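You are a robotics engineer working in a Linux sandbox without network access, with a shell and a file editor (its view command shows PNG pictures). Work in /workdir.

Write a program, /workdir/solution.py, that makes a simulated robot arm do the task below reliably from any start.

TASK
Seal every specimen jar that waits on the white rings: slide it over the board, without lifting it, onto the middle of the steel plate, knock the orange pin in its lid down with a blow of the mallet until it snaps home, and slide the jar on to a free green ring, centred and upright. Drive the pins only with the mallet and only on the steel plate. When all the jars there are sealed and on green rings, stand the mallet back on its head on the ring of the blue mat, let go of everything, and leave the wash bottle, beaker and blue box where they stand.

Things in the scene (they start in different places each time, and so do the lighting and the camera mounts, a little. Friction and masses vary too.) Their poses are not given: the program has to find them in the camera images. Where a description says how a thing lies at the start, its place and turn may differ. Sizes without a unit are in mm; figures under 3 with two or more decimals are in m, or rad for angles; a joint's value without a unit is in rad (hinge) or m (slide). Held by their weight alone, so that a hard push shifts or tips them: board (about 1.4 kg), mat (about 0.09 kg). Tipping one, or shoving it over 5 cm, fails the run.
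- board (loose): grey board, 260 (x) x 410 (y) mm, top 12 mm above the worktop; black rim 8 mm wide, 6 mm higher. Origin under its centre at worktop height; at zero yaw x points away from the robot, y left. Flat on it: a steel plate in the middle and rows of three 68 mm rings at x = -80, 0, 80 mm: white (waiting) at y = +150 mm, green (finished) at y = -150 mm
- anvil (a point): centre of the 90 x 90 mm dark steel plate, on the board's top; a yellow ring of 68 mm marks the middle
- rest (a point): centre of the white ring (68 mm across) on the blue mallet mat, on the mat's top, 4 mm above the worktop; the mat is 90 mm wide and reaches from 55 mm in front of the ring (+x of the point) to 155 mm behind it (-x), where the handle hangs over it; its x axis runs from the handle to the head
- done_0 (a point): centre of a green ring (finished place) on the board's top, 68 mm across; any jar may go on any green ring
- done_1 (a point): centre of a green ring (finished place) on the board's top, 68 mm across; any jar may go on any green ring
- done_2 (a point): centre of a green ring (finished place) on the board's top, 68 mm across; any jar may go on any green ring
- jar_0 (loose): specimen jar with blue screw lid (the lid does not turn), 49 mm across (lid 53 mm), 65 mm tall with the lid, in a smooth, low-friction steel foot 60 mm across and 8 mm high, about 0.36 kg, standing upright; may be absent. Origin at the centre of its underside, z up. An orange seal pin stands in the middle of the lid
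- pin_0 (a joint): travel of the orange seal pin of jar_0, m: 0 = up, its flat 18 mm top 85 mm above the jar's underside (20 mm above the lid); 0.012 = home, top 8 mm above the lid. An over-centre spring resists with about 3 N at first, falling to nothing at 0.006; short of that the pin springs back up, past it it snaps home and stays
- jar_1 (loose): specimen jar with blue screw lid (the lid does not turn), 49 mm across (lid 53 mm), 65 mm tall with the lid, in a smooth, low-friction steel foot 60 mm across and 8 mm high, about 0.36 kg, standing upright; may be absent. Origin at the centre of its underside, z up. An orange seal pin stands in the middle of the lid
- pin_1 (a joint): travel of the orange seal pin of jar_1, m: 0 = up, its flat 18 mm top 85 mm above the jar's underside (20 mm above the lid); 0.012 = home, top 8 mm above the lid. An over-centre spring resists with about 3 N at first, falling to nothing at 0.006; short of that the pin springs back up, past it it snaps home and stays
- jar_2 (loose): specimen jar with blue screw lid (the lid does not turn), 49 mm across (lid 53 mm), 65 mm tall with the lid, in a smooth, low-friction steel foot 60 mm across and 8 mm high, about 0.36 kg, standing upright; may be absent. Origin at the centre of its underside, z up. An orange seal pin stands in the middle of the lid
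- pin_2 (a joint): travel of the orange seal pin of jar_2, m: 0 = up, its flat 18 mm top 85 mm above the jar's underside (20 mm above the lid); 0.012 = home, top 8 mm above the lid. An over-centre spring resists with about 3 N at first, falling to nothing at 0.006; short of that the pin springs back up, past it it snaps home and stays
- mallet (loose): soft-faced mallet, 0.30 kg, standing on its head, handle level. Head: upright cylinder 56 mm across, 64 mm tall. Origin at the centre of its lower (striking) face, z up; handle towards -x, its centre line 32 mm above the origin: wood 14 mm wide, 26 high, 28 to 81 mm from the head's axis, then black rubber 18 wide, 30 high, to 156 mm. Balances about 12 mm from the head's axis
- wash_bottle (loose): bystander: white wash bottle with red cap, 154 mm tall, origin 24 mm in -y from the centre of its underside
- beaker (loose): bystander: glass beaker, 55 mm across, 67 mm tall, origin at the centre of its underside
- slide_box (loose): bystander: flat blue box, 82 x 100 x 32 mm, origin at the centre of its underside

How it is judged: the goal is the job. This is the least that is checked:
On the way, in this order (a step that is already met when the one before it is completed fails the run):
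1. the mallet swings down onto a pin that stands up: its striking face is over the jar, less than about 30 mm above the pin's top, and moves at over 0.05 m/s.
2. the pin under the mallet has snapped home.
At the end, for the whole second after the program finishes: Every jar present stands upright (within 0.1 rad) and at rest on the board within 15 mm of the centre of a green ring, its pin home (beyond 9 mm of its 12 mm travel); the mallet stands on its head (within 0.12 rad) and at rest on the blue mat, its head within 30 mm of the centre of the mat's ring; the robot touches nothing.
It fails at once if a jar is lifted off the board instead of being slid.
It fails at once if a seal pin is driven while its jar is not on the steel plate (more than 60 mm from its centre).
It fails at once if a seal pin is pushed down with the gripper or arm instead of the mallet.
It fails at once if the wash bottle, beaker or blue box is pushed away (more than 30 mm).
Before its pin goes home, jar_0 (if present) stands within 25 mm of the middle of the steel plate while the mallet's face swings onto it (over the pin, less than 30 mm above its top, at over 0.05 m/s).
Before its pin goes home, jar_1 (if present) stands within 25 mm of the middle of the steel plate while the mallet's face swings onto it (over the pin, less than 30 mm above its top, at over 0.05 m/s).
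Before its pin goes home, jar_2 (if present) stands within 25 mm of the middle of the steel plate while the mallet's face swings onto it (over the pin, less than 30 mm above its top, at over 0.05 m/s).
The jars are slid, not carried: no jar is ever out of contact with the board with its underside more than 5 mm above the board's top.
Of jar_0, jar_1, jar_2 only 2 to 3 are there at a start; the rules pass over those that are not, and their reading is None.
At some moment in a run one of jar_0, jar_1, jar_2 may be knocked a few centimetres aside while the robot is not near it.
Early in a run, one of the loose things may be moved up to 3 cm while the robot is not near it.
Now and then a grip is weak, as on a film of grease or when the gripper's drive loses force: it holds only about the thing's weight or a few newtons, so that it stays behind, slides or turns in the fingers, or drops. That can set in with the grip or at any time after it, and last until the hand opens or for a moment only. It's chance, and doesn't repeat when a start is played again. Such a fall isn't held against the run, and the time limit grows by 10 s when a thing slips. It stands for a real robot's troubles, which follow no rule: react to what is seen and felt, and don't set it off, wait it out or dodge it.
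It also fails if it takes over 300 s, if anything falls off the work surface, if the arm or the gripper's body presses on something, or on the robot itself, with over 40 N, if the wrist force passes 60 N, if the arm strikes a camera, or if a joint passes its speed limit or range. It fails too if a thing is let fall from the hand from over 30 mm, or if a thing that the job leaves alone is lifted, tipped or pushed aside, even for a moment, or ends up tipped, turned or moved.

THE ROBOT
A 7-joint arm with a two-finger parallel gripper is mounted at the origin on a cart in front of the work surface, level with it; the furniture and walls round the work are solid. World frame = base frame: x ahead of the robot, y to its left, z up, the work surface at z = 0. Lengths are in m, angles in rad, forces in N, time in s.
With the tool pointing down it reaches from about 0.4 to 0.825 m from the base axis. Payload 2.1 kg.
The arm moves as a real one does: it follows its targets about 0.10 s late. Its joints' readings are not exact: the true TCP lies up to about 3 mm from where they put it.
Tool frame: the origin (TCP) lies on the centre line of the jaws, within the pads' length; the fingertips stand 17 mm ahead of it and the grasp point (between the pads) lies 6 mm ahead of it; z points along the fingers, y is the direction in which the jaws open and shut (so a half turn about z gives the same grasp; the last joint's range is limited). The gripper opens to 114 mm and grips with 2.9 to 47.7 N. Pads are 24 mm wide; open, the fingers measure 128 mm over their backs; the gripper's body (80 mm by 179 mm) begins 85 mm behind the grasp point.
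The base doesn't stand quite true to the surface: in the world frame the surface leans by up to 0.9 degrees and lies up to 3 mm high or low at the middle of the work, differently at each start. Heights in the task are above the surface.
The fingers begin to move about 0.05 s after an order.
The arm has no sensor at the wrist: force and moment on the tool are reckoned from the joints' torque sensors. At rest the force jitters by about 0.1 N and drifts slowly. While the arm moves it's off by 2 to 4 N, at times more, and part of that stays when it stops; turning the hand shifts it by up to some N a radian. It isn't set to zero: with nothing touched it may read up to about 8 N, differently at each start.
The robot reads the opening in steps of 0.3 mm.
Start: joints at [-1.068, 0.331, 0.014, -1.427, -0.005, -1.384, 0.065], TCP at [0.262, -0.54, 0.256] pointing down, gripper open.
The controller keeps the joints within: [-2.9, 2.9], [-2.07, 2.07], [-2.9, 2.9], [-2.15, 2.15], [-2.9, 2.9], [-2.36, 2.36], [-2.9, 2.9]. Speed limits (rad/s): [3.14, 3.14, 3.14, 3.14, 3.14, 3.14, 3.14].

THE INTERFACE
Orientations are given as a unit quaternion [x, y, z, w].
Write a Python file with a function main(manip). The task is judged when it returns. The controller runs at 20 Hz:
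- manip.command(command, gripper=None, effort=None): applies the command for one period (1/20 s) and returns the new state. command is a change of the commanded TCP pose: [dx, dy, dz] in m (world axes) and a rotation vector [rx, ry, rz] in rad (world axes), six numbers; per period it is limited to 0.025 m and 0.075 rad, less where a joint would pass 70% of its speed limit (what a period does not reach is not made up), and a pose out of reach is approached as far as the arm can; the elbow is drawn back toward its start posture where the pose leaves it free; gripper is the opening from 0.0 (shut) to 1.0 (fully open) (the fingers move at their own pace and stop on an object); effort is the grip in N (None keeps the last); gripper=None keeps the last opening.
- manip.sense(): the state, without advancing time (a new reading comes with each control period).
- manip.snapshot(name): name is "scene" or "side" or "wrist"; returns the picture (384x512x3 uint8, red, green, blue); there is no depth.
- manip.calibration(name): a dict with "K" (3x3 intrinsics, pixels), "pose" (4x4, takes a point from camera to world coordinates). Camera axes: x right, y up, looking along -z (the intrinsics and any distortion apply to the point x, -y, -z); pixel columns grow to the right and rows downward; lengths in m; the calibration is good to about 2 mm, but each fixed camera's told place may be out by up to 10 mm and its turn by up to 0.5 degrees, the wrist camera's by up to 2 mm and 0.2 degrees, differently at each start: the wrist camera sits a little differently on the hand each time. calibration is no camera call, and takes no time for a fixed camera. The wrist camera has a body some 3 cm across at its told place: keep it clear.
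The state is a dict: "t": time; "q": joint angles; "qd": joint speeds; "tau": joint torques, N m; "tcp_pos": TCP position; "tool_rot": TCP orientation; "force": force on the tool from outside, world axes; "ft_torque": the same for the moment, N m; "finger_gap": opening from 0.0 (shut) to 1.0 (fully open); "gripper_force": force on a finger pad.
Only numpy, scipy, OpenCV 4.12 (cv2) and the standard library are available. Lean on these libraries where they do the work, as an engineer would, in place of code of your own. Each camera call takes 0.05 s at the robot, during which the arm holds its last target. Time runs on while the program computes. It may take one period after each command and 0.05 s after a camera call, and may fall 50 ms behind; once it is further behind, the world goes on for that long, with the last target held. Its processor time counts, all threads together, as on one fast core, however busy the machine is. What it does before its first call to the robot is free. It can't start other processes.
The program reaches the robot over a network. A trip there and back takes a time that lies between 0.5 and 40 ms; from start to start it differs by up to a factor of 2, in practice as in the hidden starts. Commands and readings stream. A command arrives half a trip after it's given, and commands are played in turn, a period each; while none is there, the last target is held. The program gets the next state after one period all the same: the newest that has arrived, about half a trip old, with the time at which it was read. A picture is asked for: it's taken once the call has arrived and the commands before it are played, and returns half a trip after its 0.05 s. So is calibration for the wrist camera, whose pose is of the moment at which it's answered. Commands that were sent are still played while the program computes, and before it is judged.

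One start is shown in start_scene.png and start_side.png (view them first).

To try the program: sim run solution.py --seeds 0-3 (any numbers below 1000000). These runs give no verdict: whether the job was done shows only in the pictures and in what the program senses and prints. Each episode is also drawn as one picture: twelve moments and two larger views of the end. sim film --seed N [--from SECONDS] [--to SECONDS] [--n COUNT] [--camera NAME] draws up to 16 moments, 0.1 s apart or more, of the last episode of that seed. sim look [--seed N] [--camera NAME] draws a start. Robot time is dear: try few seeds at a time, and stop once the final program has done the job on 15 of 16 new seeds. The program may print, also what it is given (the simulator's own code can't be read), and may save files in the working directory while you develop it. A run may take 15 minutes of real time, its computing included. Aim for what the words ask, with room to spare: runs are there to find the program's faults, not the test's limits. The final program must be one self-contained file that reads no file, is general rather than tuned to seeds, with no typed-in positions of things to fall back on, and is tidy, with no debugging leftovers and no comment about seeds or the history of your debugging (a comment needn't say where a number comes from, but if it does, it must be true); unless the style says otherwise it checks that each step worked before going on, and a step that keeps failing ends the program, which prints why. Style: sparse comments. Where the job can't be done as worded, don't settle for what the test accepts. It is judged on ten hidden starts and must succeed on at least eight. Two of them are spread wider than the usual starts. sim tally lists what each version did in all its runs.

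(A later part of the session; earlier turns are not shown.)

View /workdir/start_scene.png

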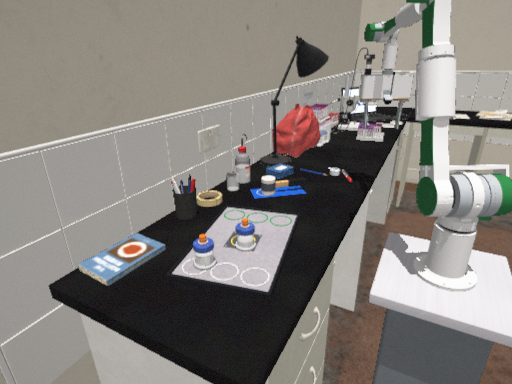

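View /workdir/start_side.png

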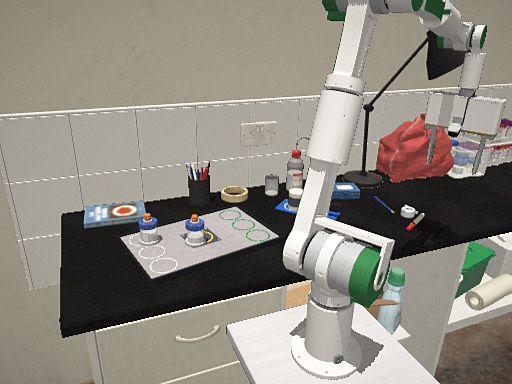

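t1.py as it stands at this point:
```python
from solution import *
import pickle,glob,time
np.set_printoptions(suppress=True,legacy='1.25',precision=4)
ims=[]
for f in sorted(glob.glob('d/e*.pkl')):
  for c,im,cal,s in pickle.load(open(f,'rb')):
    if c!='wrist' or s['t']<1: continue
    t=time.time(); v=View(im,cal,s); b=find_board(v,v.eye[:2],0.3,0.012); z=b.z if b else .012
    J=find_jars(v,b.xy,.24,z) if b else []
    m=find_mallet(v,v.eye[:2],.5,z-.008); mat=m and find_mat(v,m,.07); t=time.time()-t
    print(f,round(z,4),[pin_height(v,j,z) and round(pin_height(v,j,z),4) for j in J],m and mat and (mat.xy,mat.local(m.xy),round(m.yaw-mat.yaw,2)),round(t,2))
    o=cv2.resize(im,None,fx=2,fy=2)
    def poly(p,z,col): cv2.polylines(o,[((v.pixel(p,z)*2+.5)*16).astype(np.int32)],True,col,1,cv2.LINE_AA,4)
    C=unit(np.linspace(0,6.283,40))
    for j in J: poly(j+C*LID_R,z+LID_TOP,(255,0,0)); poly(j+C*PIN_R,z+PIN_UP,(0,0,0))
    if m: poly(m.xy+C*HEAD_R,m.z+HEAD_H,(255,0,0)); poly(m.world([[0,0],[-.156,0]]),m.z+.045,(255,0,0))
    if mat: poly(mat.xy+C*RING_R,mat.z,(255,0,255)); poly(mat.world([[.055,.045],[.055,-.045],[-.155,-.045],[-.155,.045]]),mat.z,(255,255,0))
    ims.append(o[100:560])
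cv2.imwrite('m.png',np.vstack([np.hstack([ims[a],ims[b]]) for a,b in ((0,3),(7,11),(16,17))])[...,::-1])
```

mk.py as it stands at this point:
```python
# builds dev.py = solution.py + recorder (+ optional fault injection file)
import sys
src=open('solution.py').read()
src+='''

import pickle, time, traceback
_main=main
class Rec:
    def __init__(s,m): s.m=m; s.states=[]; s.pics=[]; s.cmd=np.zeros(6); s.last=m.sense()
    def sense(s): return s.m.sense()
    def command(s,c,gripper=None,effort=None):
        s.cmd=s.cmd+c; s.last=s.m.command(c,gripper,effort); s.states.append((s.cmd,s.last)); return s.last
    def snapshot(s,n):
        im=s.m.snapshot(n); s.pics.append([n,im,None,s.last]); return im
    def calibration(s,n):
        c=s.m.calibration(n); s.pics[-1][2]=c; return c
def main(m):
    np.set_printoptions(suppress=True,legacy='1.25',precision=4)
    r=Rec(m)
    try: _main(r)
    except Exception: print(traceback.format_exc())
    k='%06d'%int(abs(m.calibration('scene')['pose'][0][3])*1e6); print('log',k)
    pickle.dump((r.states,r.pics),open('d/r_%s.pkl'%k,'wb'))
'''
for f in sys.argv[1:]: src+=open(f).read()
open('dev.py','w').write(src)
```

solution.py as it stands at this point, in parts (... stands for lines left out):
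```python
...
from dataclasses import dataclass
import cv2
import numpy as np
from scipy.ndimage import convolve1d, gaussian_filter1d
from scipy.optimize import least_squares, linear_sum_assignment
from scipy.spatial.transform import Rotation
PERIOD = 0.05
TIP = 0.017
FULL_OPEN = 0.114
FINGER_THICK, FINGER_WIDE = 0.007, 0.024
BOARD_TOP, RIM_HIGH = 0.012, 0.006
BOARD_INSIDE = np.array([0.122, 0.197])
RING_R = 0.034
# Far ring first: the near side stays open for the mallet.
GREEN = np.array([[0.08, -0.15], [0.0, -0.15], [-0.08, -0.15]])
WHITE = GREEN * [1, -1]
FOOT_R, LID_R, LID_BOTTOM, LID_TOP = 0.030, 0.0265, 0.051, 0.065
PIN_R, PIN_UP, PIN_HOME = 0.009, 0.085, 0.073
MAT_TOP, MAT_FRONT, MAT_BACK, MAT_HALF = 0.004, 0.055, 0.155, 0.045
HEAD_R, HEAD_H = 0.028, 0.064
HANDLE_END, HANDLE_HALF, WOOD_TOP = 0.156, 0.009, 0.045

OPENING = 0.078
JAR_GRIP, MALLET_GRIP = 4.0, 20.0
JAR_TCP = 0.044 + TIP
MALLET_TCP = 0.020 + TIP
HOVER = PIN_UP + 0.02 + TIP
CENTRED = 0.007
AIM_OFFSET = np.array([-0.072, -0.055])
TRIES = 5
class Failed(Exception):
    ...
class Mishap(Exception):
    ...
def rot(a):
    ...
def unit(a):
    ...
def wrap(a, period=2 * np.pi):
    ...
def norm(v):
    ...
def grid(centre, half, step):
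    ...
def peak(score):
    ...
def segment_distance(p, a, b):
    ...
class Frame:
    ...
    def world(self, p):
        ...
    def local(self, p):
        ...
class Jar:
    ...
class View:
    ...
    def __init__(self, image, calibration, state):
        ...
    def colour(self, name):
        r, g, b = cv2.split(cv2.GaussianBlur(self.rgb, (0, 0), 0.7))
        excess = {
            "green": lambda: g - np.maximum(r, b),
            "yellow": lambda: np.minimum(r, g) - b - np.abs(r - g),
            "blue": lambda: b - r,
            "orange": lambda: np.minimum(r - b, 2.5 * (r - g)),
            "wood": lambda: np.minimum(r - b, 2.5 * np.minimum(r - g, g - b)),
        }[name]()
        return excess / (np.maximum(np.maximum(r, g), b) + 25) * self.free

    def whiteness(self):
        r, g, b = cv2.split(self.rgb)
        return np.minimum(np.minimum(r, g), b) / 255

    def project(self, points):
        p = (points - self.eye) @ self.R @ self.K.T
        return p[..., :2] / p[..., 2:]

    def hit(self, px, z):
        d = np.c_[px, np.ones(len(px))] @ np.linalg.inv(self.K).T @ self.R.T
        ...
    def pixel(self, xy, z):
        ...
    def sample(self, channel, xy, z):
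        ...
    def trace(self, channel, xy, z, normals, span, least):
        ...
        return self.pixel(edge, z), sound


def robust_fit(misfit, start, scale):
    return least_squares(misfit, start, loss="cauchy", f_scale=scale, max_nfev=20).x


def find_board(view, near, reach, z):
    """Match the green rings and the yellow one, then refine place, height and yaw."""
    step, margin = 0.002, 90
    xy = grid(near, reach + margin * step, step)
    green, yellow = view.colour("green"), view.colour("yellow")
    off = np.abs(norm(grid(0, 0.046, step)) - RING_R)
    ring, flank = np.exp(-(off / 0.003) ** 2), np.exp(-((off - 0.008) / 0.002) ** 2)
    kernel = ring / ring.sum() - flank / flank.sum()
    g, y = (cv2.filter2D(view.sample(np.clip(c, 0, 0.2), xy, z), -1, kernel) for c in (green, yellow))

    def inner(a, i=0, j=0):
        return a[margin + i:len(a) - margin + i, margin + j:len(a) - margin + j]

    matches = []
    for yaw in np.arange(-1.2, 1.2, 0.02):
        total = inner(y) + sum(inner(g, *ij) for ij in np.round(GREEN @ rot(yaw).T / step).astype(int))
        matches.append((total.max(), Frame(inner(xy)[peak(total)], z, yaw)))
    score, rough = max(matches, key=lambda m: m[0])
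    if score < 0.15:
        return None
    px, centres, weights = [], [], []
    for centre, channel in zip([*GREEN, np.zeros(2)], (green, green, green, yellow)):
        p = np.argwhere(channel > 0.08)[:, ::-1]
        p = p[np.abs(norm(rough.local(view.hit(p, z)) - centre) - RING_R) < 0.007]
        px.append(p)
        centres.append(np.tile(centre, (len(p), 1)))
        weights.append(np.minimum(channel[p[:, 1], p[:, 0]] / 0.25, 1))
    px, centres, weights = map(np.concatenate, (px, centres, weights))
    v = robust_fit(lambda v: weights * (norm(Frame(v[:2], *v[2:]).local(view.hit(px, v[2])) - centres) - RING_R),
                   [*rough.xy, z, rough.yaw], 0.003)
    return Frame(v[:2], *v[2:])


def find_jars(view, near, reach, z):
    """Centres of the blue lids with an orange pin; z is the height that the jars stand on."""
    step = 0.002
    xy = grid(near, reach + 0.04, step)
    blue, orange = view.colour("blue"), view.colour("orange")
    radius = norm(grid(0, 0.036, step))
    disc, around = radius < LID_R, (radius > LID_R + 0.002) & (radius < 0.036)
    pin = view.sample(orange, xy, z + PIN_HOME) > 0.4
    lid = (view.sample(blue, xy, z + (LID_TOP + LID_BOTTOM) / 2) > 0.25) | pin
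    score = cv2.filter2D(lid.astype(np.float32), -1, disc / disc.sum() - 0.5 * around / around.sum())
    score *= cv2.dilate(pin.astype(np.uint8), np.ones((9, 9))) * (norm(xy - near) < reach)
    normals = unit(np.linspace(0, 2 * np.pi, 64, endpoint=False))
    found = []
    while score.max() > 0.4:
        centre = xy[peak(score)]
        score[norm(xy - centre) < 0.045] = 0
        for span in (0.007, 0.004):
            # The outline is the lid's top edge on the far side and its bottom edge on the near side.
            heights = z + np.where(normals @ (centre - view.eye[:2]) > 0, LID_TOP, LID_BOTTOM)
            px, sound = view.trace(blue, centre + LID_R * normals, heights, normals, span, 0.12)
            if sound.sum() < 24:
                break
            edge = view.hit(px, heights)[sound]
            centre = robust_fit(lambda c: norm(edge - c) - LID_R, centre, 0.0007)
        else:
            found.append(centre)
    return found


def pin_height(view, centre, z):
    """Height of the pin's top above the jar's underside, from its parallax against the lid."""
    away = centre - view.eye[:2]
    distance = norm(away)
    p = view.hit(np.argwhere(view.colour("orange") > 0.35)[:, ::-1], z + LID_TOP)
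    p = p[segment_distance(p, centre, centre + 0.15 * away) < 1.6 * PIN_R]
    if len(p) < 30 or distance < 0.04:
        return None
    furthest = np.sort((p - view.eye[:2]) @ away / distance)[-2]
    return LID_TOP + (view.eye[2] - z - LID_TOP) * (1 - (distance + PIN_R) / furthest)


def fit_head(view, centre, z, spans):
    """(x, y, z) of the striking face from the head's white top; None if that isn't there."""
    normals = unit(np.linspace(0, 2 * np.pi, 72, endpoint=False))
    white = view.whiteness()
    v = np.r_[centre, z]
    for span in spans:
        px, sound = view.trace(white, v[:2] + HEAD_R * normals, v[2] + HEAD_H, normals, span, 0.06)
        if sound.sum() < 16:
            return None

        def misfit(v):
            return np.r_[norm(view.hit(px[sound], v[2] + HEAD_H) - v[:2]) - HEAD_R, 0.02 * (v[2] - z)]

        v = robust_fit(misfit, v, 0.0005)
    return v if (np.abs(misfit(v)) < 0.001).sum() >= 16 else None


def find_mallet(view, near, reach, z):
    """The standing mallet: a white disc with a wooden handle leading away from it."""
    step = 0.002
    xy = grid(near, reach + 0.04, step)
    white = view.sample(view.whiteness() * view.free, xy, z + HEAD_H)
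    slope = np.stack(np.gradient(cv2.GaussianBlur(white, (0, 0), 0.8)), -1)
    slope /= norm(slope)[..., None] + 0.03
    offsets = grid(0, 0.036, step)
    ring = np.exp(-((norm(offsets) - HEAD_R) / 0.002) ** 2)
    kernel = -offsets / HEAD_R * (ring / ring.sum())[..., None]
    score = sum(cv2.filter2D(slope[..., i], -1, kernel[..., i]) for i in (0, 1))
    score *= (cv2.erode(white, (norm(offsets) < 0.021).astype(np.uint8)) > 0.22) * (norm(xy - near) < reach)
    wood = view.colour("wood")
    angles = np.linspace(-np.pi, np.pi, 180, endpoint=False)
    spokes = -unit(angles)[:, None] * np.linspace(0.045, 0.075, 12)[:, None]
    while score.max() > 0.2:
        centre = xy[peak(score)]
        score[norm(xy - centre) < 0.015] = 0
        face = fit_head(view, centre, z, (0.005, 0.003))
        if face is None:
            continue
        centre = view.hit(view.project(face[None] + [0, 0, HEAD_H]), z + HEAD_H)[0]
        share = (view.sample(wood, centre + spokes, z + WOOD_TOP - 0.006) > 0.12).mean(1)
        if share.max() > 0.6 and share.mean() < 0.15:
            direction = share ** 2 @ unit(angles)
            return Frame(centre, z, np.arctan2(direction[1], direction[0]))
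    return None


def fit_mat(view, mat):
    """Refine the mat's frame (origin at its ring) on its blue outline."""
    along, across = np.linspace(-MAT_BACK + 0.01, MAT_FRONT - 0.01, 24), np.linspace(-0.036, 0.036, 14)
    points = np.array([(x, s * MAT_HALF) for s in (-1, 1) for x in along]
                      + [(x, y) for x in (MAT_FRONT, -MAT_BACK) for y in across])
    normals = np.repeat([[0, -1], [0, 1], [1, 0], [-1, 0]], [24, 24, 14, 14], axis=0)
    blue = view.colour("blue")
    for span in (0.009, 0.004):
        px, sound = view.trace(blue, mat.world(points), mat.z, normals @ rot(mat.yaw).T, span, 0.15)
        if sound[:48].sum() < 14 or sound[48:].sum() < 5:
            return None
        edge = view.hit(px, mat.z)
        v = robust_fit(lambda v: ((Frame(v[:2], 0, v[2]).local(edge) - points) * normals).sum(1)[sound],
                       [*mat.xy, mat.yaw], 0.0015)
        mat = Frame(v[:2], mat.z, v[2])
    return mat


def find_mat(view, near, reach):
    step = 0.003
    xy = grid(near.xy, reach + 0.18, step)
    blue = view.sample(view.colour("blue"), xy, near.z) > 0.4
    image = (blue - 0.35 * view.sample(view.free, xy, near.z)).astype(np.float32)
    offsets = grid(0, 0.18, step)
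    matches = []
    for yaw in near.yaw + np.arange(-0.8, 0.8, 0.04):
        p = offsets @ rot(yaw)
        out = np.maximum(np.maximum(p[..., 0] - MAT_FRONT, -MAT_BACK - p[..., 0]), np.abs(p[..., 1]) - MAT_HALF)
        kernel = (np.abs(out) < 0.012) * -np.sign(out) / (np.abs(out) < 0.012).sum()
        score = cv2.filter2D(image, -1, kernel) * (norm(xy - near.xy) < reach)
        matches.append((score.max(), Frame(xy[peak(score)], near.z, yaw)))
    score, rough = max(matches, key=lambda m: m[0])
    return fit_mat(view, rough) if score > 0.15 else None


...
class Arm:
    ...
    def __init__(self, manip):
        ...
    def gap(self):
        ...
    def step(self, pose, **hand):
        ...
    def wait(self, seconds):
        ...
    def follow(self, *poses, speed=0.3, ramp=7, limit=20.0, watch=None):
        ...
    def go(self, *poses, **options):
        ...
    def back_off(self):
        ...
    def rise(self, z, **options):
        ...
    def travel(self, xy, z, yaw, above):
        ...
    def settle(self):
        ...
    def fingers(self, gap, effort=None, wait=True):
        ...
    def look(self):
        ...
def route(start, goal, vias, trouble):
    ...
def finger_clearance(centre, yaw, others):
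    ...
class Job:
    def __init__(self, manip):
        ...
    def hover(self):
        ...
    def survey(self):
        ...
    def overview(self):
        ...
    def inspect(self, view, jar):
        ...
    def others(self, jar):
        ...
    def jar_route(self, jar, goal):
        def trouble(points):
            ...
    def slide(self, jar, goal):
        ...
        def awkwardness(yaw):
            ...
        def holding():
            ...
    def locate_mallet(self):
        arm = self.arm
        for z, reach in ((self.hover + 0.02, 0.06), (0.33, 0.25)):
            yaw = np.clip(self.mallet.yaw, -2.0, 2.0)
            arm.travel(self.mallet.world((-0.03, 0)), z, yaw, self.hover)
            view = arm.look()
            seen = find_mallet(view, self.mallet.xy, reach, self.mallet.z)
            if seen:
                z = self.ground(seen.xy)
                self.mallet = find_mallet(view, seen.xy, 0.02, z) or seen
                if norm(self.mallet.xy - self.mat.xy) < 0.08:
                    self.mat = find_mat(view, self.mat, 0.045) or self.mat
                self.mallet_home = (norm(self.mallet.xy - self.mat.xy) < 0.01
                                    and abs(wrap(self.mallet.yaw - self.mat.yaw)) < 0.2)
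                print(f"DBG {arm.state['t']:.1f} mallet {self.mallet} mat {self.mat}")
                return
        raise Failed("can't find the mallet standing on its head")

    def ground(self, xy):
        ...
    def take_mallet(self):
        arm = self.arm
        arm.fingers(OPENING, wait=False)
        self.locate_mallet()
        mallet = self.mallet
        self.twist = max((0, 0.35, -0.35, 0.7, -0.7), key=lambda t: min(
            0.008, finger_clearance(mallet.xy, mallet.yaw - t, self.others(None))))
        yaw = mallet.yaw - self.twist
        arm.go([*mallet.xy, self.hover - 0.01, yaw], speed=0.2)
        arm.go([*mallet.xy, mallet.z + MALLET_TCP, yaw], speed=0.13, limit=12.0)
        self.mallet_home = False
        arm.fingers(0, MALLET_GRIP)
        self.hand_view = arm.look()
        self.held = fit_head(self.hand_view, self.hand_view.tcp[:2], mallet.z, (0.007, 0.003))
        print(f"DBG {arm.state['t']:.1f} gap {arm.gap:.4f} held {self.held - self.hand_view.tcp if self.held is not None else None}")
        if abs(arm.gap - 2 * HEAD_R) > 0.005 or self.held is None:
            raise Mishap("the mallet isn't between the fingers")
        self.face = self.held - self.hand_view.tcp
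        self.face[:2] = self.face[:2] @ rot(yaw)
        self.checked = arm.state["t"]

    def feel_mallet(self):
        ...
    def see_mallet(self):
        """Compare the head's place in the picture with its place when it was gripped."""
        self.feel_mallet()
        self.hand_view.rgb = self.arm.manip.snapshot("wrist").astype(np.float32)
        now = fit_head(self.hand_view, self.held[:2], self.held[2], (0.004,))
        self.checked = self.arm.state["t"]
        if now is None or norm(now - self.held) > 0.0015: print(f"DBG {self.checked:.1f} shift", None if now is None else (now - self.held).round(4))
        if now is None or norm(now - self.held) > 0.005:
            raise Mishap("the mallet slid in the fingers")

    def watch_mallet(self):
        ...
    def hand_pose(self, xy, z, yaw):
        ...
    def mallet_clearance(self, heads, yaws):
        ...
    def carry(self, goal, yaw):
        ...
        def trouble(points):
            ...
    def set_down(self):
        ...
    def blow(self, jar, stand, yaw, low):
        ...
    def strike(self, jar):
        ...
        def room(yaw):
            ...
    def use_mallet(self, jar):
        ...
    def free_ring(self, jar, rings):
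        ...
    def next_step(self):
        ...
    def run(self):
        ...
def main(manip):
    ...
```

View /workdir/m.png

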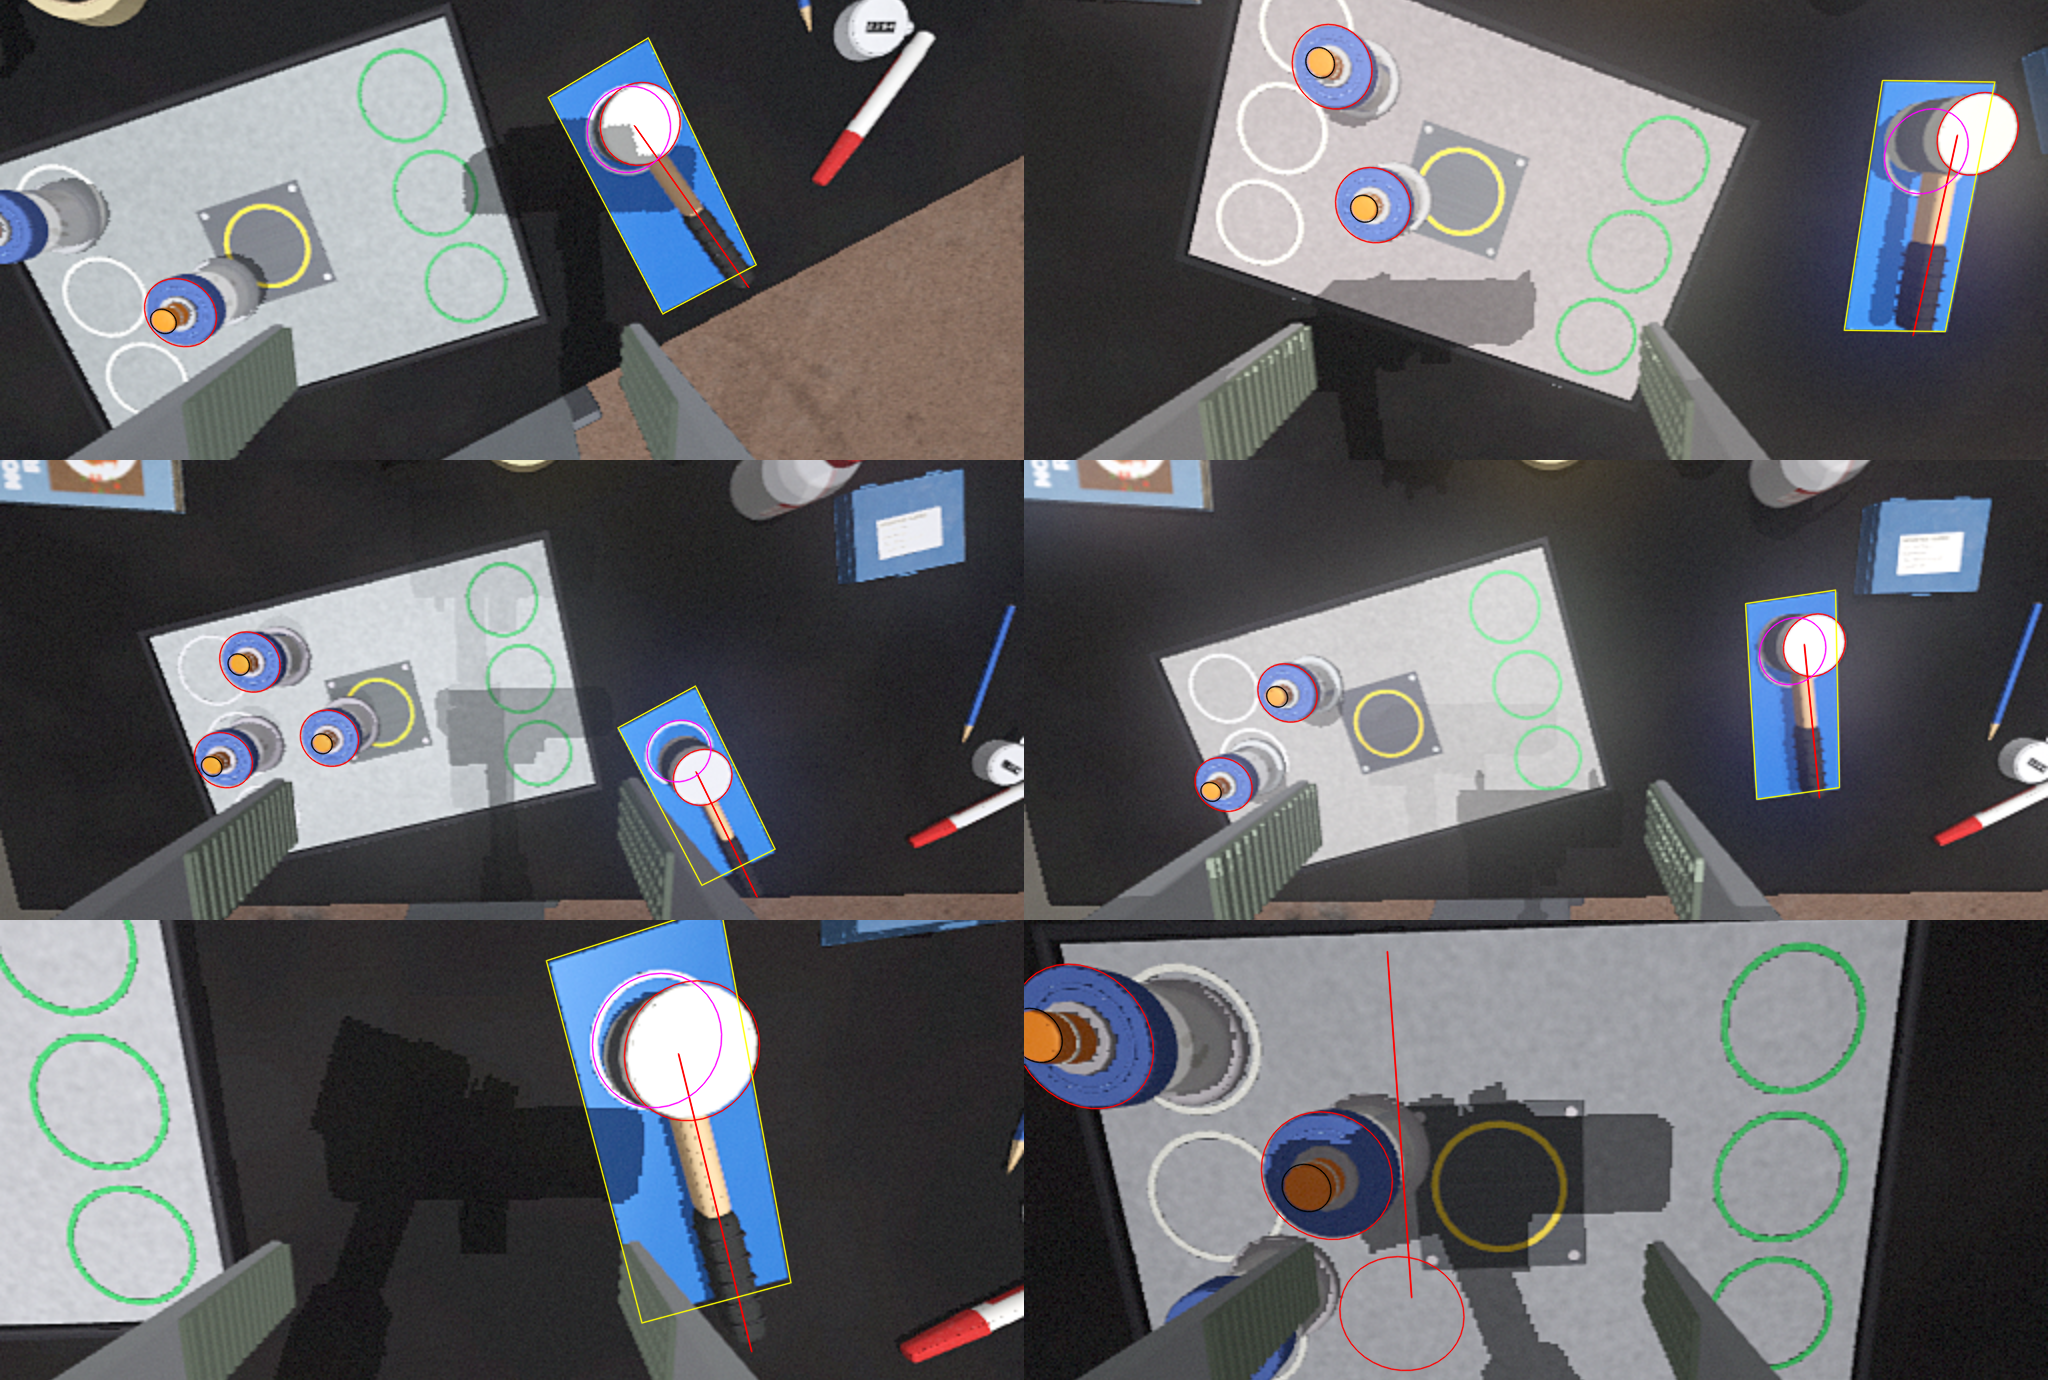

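```bash
cd /workdir; python3 - <<'E'
s=open('solution.py').read()
s=s.replace('''"wood": lambda: np.minimum(r - b, 2.5 * np.minimum(r - g, g - b)),''','''"wood": lambda: np.minimum(r - b, 2.5 * np.minimum(r - g, g - b)) * (b > 0.38 * r),''')
s=s.replace("while score.max() > 0.2:\n        centre = xy[peak(score)]\n        score[norm(xy - centre) < 0.015]","while score.max() > 0.25:\n        centre = xy[peak(score)]\n        print('DBG mallet score', score.max())\n        score[norm(xy - centre) < 0.015]")
open('solution.py','w').write(s)
E
python3 t1.py | cut -c1-60 | tail -22; python3 mk.py; time sim run dev.py --seeds 3
```

```text
DBG mallet score 0.4021933
DBG mallet score 0.3507443
DBG mallet score 0.34559417
DBG mallet score 0.3409564
DBG mallet score 0.32900923
DBG mallet score 0.32228762
DBG mallet score 0.30542868
DBG mallet score 0.3022411
DBG mallet score 0.2648983
d/e3.pkl 0.0096 [0.0829, 0.0803] None 0.35
DBG mallet score 0.4147661
DBG mallet score 0.40654567
DBG mallet score 0.3516641
DBG mallet score 0.33221865
DBG mallet score 0.3272686
DBG mallet score 0.3267141
DBG mallet score 0.3114351
DBG mallet score 0.30400965
DBG mallet score 0.28651455
DBG mallet score 0.27051574
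DBG mallet score 0.2598735
d/e3.pkl 0.01 [0.0842] None 0.37
seed 3: ran (53.33 s, 1.31 s of it while the program computed)
  peaks (forces smoothed over 0.04 s; joint_speed as a share of its limit): {'wrist_N': 6.19, 'joint_speed': 0.28}
  printed:
    DBG mallet score 0.82730925
    DBG 4.6 Frame(xy=array([0.502 , 0.0999]), z=0.009874423704180487, yaw=0.027713029540062595) [(array([-0.052 ,  0.1194]), False), (array([0.0211, 0.0642]), False), (array([0.0779, 0.1506]), False)]
      4.6 s: slide to the plate
    DBG 6.0 jar [0.023 0.064] pin 0.0848
    DBG 10.6 Frame(xy=array([0.5023, 0.1   ]), z=0.010502374808937946, yaw=0.027253105191490233) [(array([-0.0517,  0.119 ]), False), (array([0.0007, 0.0003]), False), (array([0.0779, 0.1503]), False)]
     10.6 s: strike
    DBG mallet score 0.7222785
    DBG mallet score 0.7229319
    DBG 12.9 mallet Frame(xy=array([ 0.5304, -0.345 ]), z=0.0022907078116427924, yaw=0.34001694617841477) mat Frame(xy=array([ 0.5367, -0.346 ]), z=0.0022907078116427924, yaw=0.2884114907092255)
    DBG 15.0 gap 0.0560 held None
     15.0 s: the mallet isn't between the fingers
    DBG 18.1 Frame(xy=array([0.5022, 0.1005]), z=0.010053715860558567, yaw=0.02839095323908361) [(array([-0.0518,  0.119 ]), False), (array([0.0007, 0.0007]), False), (array([0.0778, 0.1503]), False)]
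     18.1 s: strike
    DBG mallet score 0.76105535
    DBG mallet score 0.7614069
    DBG 20.9 mallet Frame(xy=array([ 0.529 , -0.3455]), z=0.0022907078116427924, yaw=0.3380252545621202) mat Frame(xy=array([ 0.5357, -0.3471]), z=0.0022907078116427924, yaw=0.28634368554620815)
    DBG 23.0 gap 0.0560 held None
     23.0 s: the mallet isn't between the fingers
    DBG 26.6 Frame(xy=array([0.5024, 0.1005]), z=0.010032615102277848, yaw=0.028111818986966165) [(array([-0.052 ,  0.1205]), False), (array([0.0007, 0.0005]), False), (array([0.0779, 0.1505]), False)]
     26.6 s: strike
    DBG mallet score 0.7521155
    DBG mallet score 0.7455009
    DBG 29.8 mallet Frame(xy=array([ 0.529 , -0.3461]), z=0.0022907078116427924, yaw=0.33786119512166374) mat Frame(xy=array([ 0.5357, -0.347 ]), z=0.0022907078116427924, yaw=0.28780322944833264)
    DBG 31.9 gap 0.0560 held None
     31.9 s: the mallet isn't between the fingers
    DBG 35.0 Frame(xy=array([0.5024, 0.1006]), z=0.00994460389003391, yaw=0.028086304046142208) [(array([-0.0519,  0.1192]), False), (array([0.0005, 0.0007]), False), (array([0.0778, 0.1504]), False)]
     35.0 s: strike
    DBG mallet score 0.74413234
    DBG mallet score 0.763499
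    DBG 37.8 mallet Frame(xy=array([ 0.5288, -0.3453]), z=0.0022907078116427924, yaw=0.3476465513776159) mat Frame(xy=array([ 0.5357, -0.3468]), z=0.0022907078116427924, yaw=0.2895704473820838)
    DBG 39.9 gap 0.0560 held None
     39.9 s: the mallet isn't between the fingers
    DBG 43.5 Frame(xy=array([0.5023, 0.1008]), z=0.010101033239691927, yaw=0.027586186076221455) [(array([-0.0687,  0.1701]), False), (array([0.0007, 0.0003]), False), (array([0.0778, 0.1503]), False)]
     43.5 s: strike
    DBG mallet score 0.75370324
    DBG mallet score 0.7469752
    DBG 46.7 mallet Frame(xy=array([ 0.5288, -0.3459]), z=0.0022907078116427924, yaw=0.33959026738216097) mat Frame(xy=array([ 0.5357, -0.3472]), z=0.0022907078116427924, yaw=0.28938675845322276)
    DBG 48.8 gap 0.0560 held None
     48.8 s: the mallet isn't between the fingers
    DBG 51.9 Frame(xy=array([0.5023, 0.1009]), z=0.009995911011552722, yaw=0.02746223257180297) [(array([-0.0689,  0.17  ]), False), (array([0.0004, 0.0002]), False), (array([0.0777, 0.1503]), False)]
    gave up: 'strike' failed 5 times
    log 102885
seed 3 drawn, picture: /workdir/pics/film_17_3.png
1 run

real	1m7.876s
user	0m0.033s
sys	0m0.001s
```

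```bash
cd /workdir; cat > show.py <<'E'
import pickle,sys,cv2,numpy as np
S,P=pickle.load(open('d/r_%s.pkl'%sys.argv[1],'rb'))
t0,t1=float(sys.argv[2]),float(sys.argv[3]); n=int(sys.argv[4]) if len(sys.argv)>4 else 3
ims=[]
for nm,im,cal,s in P:
    if t0<=s['t']<=t1:
        o=im[:320,:,::-1].copy(); cv2.putText(o,'%.1f'%s['t'],(5,15),0,.5,(0,255,255)); ims.append(o)
while len(ims)%n: ims.append(ims[0]*0)
o=np.vstack([np.hstack(ims[i:i+n]) for i in range(0,len(ims),n)])
f=min(1.8,1900/o.shape[1]); cv2.imwrite('m.png',cv2.resize(o,None,fx=f,fy=f))
E
python3 show.py 102885 4 16 2
```

View /workdir/m.png

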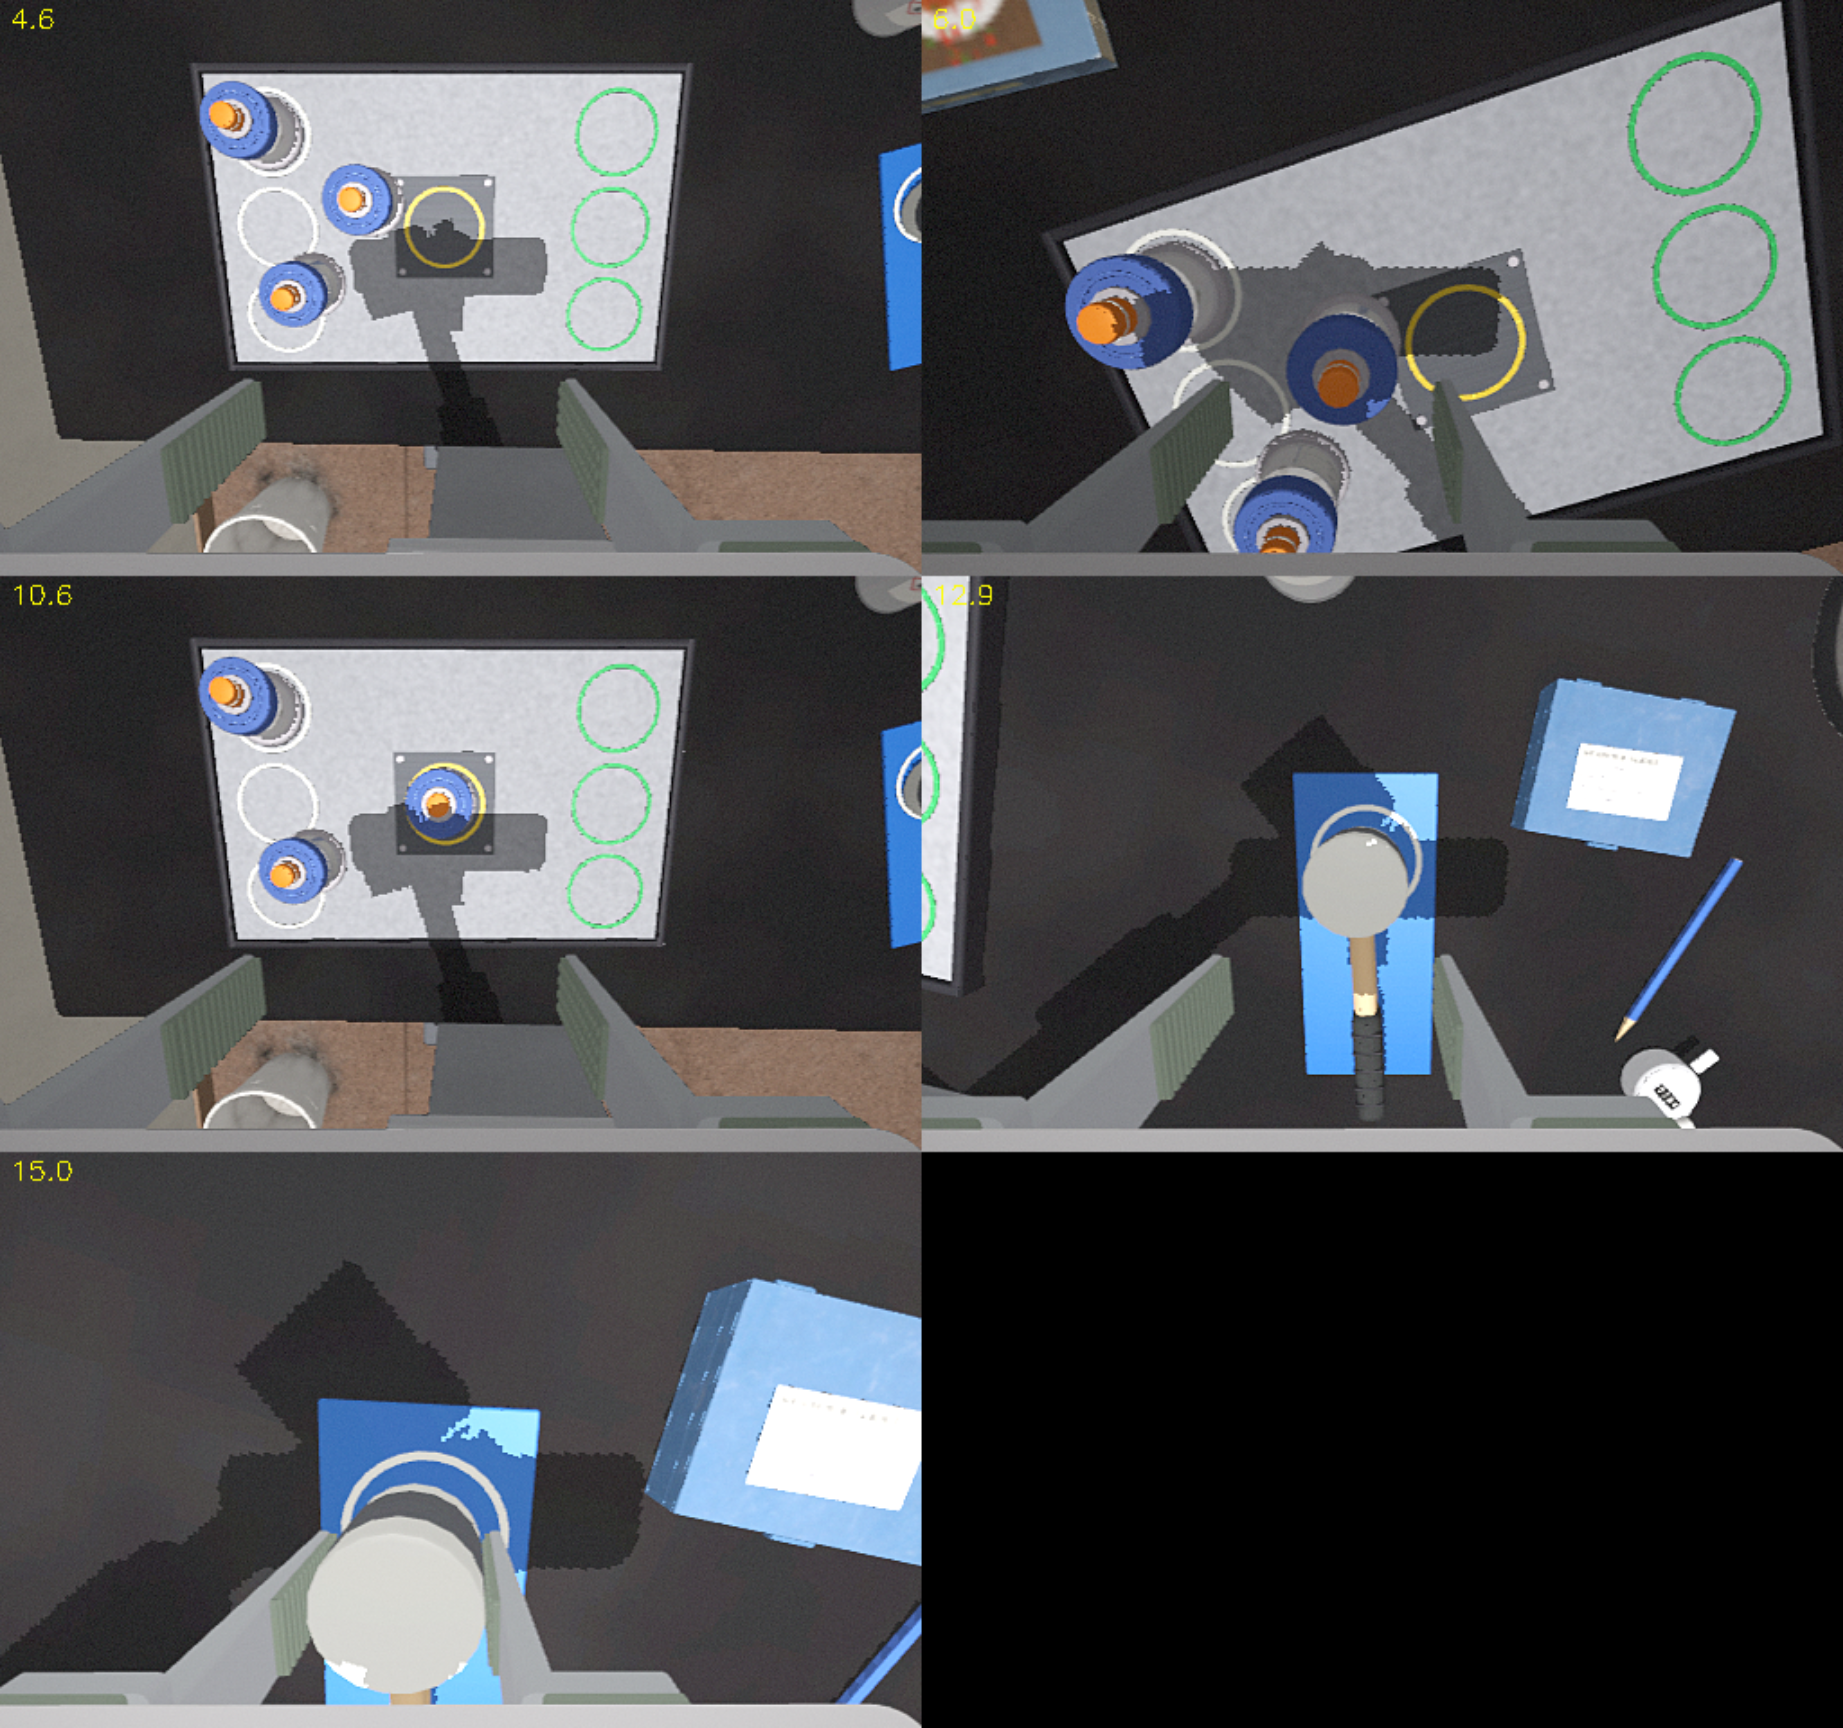

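```bash
cd /workdir; python3 - <<'E'
import re
s=open('solution.py').read()
def rep(a,b,n=1):
    global s
    assert s.count(a)>=1,a
    s=s.replace(a,b)
def block(start,end,new):
    global s
    i=s.index(start); j=s.index(end,i); s=s[:i]+new+s[j:]
rep("HEAD_R, HEAD_H = 0.028, 0.064","HEAD_R, HEAD_H, CAP_BOTTOM = 0.028, 0.064, 0.056")
rep('''    def project(self, points):''','''    def blueness(self):
        return np.clip(self.rgb[..., 2] - self.rgb[..., 0], 0, 110) / 110

    def project(self, points):''')
rep('''def find_board(''','''def fit_cylinder(view, channel, centre, radius, bottom, top, spans, least):
    """Axis of an upright cylinder that stands out in `channel`, or None."""
    normals = unit(np.linspace(0, 2 * np.pi, 64, endpoint=False))
    for span in spans:
        # The outline is the top edge on the far side and the bottom edge on the near side.
        heights = np.where(normals @ (centre - view.eye[:2]) > 0, top, bottom)
        px, sound = view.trace(channel, centre + radius * normals, heights, normals, span, least)
        if sound.sum() < 24:
            return None
        edge = view.hit(px, heights)[sound]
        centre = robust_fit(lambda c: norm(edge - c) - radius, centre, 0.0007)
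    return centre


def find_board(''')
block("    normals = unit(np.linspace(0, 2 * np.pi, 64, endpoint=False))\n    found = []","def pin_height",'''    found = []
    while score.max() > 0.4:
        centre = xy[peak(score)]
        score[norm(xy - centre) < 0.045] = 0
        found.append(fit_cylinder(view, blue, centre, LID_R, z + LID_BOTTOM, z + LID_TOP, (0.007, 0.004), 0.12))
    return [p for p in found if p is not None]


''')
block("def fit_head(","def find_mallet",'''def cap_row(view, mallet):
    """Picture row at which the held mallet's white cap meets its dark body, or None."""
    normals = unit(mallet.yaw + np.linspace(-0.6, 0.6, 15))
    px, sound = view.trace(view.whiteness(), mallet.xy + HEAD_R * normals, mallet.z + CAP_BOTTOM, normals, 0.009, 0.1)
    return np.median(px[sound, 1]) if sound.sum() >= 12 else None


''')
block("    while score.max() > 0.25:","        share =",'''    while score.max() > 0.35:
        centre = xy[peak(score)]
        score[norm(xy - centre) < 0.015] = 0
        centre = fit_cylinder(view, view.whiteness(), centre, HEAD_R, z + CAP_BOTTOM, z + HEAD_H, (0.005,), 0.06)
        if centre is None:
            continue
''')
block('''    blue = view.colour("blue")
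    for span in (0.009''',"def find_mat",'''    blue = view.blueness()
    for span in (0.009, 0.005):
        px, sound = view.trace(blue, mat.world(points), mat.z, normals @ rot(mat.yaw).T, span, 0.25)
        if sound[:48].sum() < 14 or sound[48:].sum() < 5:
            return None

        def misfit(v):
            # v[4] is how far blur and glare push the whole outline outward.
            off = ((Frame(v[:2], *v[2:4]).local(view.hit(px, v[2])) - points) * normals).sum(1)
            return np.r_[off[sound] - v[4], 0.05 * (v[2] - mat.z), 0.2 * v[4]]

        v = robust_fit(misfit, [*mat.xy, mat.z, mat.yaw, 0], 0.001)
        mat = Frame(v[:2], *v[2:4])
    return mat


''')
rep('''view.sample(view.colour("blue"), xy, near.z) > 0.4''','''view.sample(view.blueness() * view.free, xy, near.z) > 0.5''')
block("                z = self.ground(seen.xy)\n","                self.mallet_home = (",'''                if norm(seen.xy - self.mat.xy) < 0.08:
                    self.mat = find_mat(view, self.mat, 0.045) or self.mat
                self.mallet = find_mallet(view, seen.xy, 0.02, self.ground(seen.xy)) or seen
''')
block("        self.hand_view = arm.look()",'''        self.checked = arm.state["t"]''','''        self.hand_view = arm.look()
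        self.gripped = Frame(self.hand_view.tcp[:2], mallet.z, yaw)
        self.row = cap_row(self.hand_view, self.gripped)
        print(f"DBG {arm.state['t']:.1f} gap {arm.gap:.4f} row {self.row}")
        if abs(arm.gap - 2 * HEAD_R) > 0.005 or self.row is None:
            raise Mishap("the mallet isn't between the fingers")
        self.face = np.array([self.gripped.local(mallet.xy)[0] * -1 * -1, 0, mallet.z - self.hand_view.tcp[2]])
''')
rep(" * -1 * -1","")
block("        now = fit_head(","            raise Mishap(\"the mallet slid",'''        row = cap_row(self.hand_view, self.gripped)
        self.checked = self.arm.state["t"]
        if row is None or abs(row - self.row) > 1: print(f"DBG {self.checked:.1f} row", row and row - self.row)
        if row is None or abs(row - self.row) > 5:
''')
open('solution.py','w').write(s)
E
python3 t1.py; python3 mk.py; time sim run dev.py --seeds 3
```

```text
d/e1_105751.pkl 0.0156 [0.0823] (array([ 0.4648, -0.3913]), array([0.0042, 0.0038]), 0.14) 0.34
d/e1_105751.pkl 0.0136 [0.0816, 0.0786] (array([ 0.4645, -0.3946]), array([0.0072, 0.0123]), 0.17) 0.33
d/e1_129837.pkl 0.0157 [0.0789] (array([ 0.5821, -0.3432]), array([0.0105, 0.0119]), -0.01) 0.33
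d/e1_129837.pkl 0.0142 [0.0806, 0.0802] (array([ 0.582 , -0.3482]), array([0.0129, 0.0195]), -0.02) 0.32
d/e2_221870206.pkl 0.01 [0.0809, 0.0811, 0.0821] (array([ 0.5341, -0.3517]), array([-0.0027,  0.0082]), 0.01) 0.32
d/e2_221870567.pkl 0.0113 [0.0785, 0.0788] (array([ 0.5163, -0.3054]), array([ 0.0089, -0.0017]), -0.03) 0.31
d/e2_221872227.pkl 0.0101 [0.0808, 0.0781, 0.0802] (array([ 0.5259, -0.4026]), array([ 0.0095, -0.0006]), -0.19) 0.33
d/e2_221872436.pkl 0.015 [0.0797, 0.0794, 0.0797] (array([ 0.4573, -0.2498]), array([-0.0112, -0.0007]), -0.01) 0.32
d/e2_221878394.pkl 0.0185 [0.0825, 0.0801, 0.0811] (array([ 0.5832, -0.2864]), array([0.0006, 0.0103]), -0.14) 0.33
d/e2_221879034.pkl 0.0135 [0.0814, 0.0799, None] (array([ 0.4575, -0.3177]), array([-0.0045, -0.0047]), -0.05) 0.32
d/e2_221881617.pkl 0.0133 [0.0811, 0.0772] (array([ 0.5334, -0.3497]), array([-0.0103, -0.0037]), -0.08) 0.32
d/e2_221881827.pkl 0.0133 [0.0836, 0.0811] (array([ 0.5576, -0.3397]), array([0.0132, 0.0095]), 0.02) 0.31
d/e2_221885860.pkl 0.0127 [0.0732, 0.0787] (array([ 0.5243, -0.4104]), array([0.013 , 0.0048]), -0.11) 0.29
d/e2_221887520.pkl 0.0092 [0.0779, 0.0794, 0.0808] (array([ 0.4995, -0.3954]), array([-0.0028,  0.0038]), 0.06) 0.31
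d/e2_221889129.pkl 0.0154 [0.081, 0.0783, 0.0845] (array([ 0.4855, -0.4093]), array([-0.0089,  0.0069]), 0.01) 0.32
d/e2_221889821.pkl 0.0147 [0.0792, 0.0811] (array([ 0.4779, -0.3268]), array([ 0.007, -0.01 ]), -0.03) 0.31
d/e3.pkl 0.012 [] (array([ 0.5363, -0.3477]), array([-0.0057,  0.0066]), 0.04) 0.27
d/e3.pkl 0.0096 [0.0829, 0.0803] None 0.21
d/e3.pkl 0.01 [0.0842] None 0.18
seed 3: ran (119.77 s, 1.81 s of it while the program computed)
  peaks (forces smoothed over 0.04 s; joint_speed as a share of its limit): {'wrist_N': 9.55, 'joint_speed': 0.35}
  printed:
    DBG 4.6 Frame(xy=array([0.502 , 0.0999]), z=0.009882217787564896, yaw=0.027675671836078008) [(array([-0.0519,  0.1194]), False), (array([0.0211, 0.0641]), False), (array([0.0779, 0.1506]), False)]
      4.6 s: slide to the plate
    DBG 6.0 jar [0.023 0.064] pin 0.0848
    DBG 10.7 Frame(xy=array([0.5023, 0.1   ]), z=0.010508654271147043, yaw=0.027296692332633547) [(array([-0.0518,  0.1191]), False), (array([0.0007, 0.0003]), False), (array([0.0778, 0.1503]), False)]
     10.7 s: strike
    DBG 13.0 mallet Frame(xy=array([ 0.5288, -0.3449]), z=-0.005427191131845547, yaw=0.3398704132229057) mat Frame(xy=array([ 0.5351, -0.3461]), z=-0.005427191131845547, yaw=0.2904706495747504)
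    DBG 15.1 gap 0.0560 row 203.90651882235957
    DBG carry via [-0.029 -0.25 ] clear 0.026
    DBG 15.7 row 1.1918138491002424
    DBG 16.2 row 1.4824882695790507
    DBG 17.3 row 1.3809184202269762
    DBG 17.9 row 1.6186718406733576
    DBG 18.5 row 1.7277758365692932
    DBG 18.5 jar [ 0.0004 -0.0004] pin 0.0850
    DBG 19.3 row 1.0274879817953604
    DBG 20.1 row 1.4425923036817494
    DBG 22.3 jar [ 0.0008 -0.0004] pin 0.0853
    DBG 23.8 row 1.3224504560740513
    DBG 26.0 jar [ 0.0007 -0.0007] pin 0.0734
    DBG carry via [-0.025 -0.251] clear 0.025
    DBG 26.1 row 1.7724106915742368
    DBG 26.6 row 1.665738668463547
    DBG 27.2 row 1.7351955281347387
    DBG 28.3 row 1.4374180998207748
    DBG 28.9 row 1.1750156026948275
    DBG 31.6 mallet Frame(xy=array([ 0.534 , -0.3453]), z=-0.003490676512299123, yaw=0.2922338845389628) mat Frame(xy=array([ 0.5341, -0.3471]), z=-0.003490676512299123, yaw=0.28920058829366085)
    DBG 34.1 Frame(xy=array([0.5025, 0.1003]), z=0.010120352343230369, yaw=0.027370006456779877) [(array([-0.0518,  0.1191]), False), (array([0.0006, 0.0005]), True), (array([0.0779, 0.1503]), False)]
     34.1 s: slide to a green ring
    DBG 35.5 jar [0.0016 0.0015] pin 0.0737
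    DBG 41.5 Frame(xy=array([0.5016, 0.1002]), z=0.009355760848853326, yaw=0.027951623041558203) [(array([-0.0686,  0.1704]), False), (array([ 0.0799, -0.1438]), True), (array([0.0782, 0.1507]), False)]
     41.5 s: slide to the plate
    DBG 43.1 jar [0.0802 0.1492] pin 0.0840
    DBG 48.8 Frame(xy=array([0.5022, 0.1009]), z=0.009587044974378432, yaw=0.028695530618737183) [(array([-0.0687,  0.1705]), False), (array([ 0.0799, -0.1441]), True), (array([0.0021, 0.0068]), False)]
     48.8 s: slide to the plate
    DBG 50.2 jar [0.0028 0.0061] pin 0.0839
    DBG 54.1 Frame(xy=array([0.5022, 0.1005]), z=0.009437506721298493, yaw=0.028349989559796635) [(array([-0.0687,  0.1705]), False), (array([ 0.0799, -0.144 ]), True), (array([0.0019, 0.0067]), False)]
     54.1 s: strike
    DBG 56.9 mallet Frame(xy=array([ 0.534 , -0.3451]), z=-0.004664454316997522, yaw=0.2899194731095492) mat Frame(xy=array([ 0.5341, -0.3469]), z=-0.004664454316997522, yaw=0.2902650665205129)
    DBG 59.0 gap 0.0560 row 197.46378358065778
    DBG carry via [-0.026 -0.251] clear 0.031
    DBG 62.9 jar [0.0021 0.0053] pin 0.0848
    DBG 66.7 jar [0.0018 0.0052] pin 0.0734
    DBG carry via [-0.028 -0.252] clear 0.032
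    DBG 72.8 mallet Frame(xy=array([ 0.5334, -0.3482]), z=-0.002957621889719814, yaw=0.29670597283903605) mat Frame(xy=array([ 0.5344, -0.3467]), z=-0.002957621889719814, yaw=0.28983349784343454)
    DBG 75.7 Frame(xy=array([0.5022, 0.1007]), z=0.009329877522054402, yaw=0.02888748615649749) [(array([-0.0685,  0.1705]), False), (array([ 0.0797, -0.1439]), True), (array([0.0019, 0.0067]), True)]
     75.7 s: slide to a green ring
    DBG 77.0 jar [0.0025 0.0062] pin 0.0715
    DBG 82.8 Frame(xy=array([0.5024, 0.1003]), z=0.009584726579438747, yaw=0.028524557921387635) [(array([-0.0686,  0.1705]), False), (array([ 0.08  , -0.1441]), True), (array([ 0.0002, -0.146 ]), True)]
     82.8 s: slide to the plate
    DBG 84.3 jar [-0.0675  0.1701] pin 0.0834
    DBG 90.2 Frame(xy=array([0.502 , 0.1007]), z=0.009847301704441227, yaw=0.029429950336065273) [(array([-0.0018, -0.    ]), False), (array([ 0.0798, -0.144 ]), True), (array([ 0.0001, -0.1459]), True)]
     90.2 s: strike
    DBG 92.5 mallet Frame(xy=array([ 0.5338, -0.3479]), z=-0.005542361600347405, yaw=0.2957605839147044) mat Frame(xy=array([ 0.5348, -0.3466]), z=-0.005542361600347405, yaw=0.2889588328469921)
    DBG 94.6 gap 0.0560 row 205.35266746109087
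    DBG carry via [-0.1  -0.14] clear 0.024
    DBG 98.2 jar [-0.0016 -0.0013] pin 0.0849
    DBG 102.0 jar [-0.0017 -0.0013] pin 0.0734
    DBG carry via [-0.1  -0.14] clear 0.023
    DBG 108.6 mallet Frame(xy=array([ 0.5334, -0.3453]), z=-0.00430758273646052, yaw=0.29440533568202776) mat Frame(xy=array([ 0.5346, -0.3477]), z=-0.00430758273646052, yaw=0.2888865374811178)
    DBG 111.0 Frame(xy=array([0.5023, 0.1004]), z=0.009614466265152664, yaw=0.028437615591178775) [(array([-0.0017, -0.0002]), True), (array([ 0.0799, -0.144 ]), True), (array([ 0.0002, -0.1473]), True)]
    111.0 s: slide to a green ring
    DBG 112.3 jar [-0.0007 -0.0001] pin 0.0732
    DBG 118.2 Frame(xy=array([0.5023, 0.1002]), z=0.010625760728126099, yaw=0.028215142784387682) [(array([-0.0792, -0.1492]), True), (array([ 0.0798, -0.1435]), True), (array([ 0.0003, -0.1456]), True)]
    done: 3 jars sealed and on green rings, mallet on its ring
    log 102885
seed 3 drawn, picture: /workdir/pics/film_18_3.png
1 run

real	2m49.509s
user	0m0.024s
sys	0m0.012s
```

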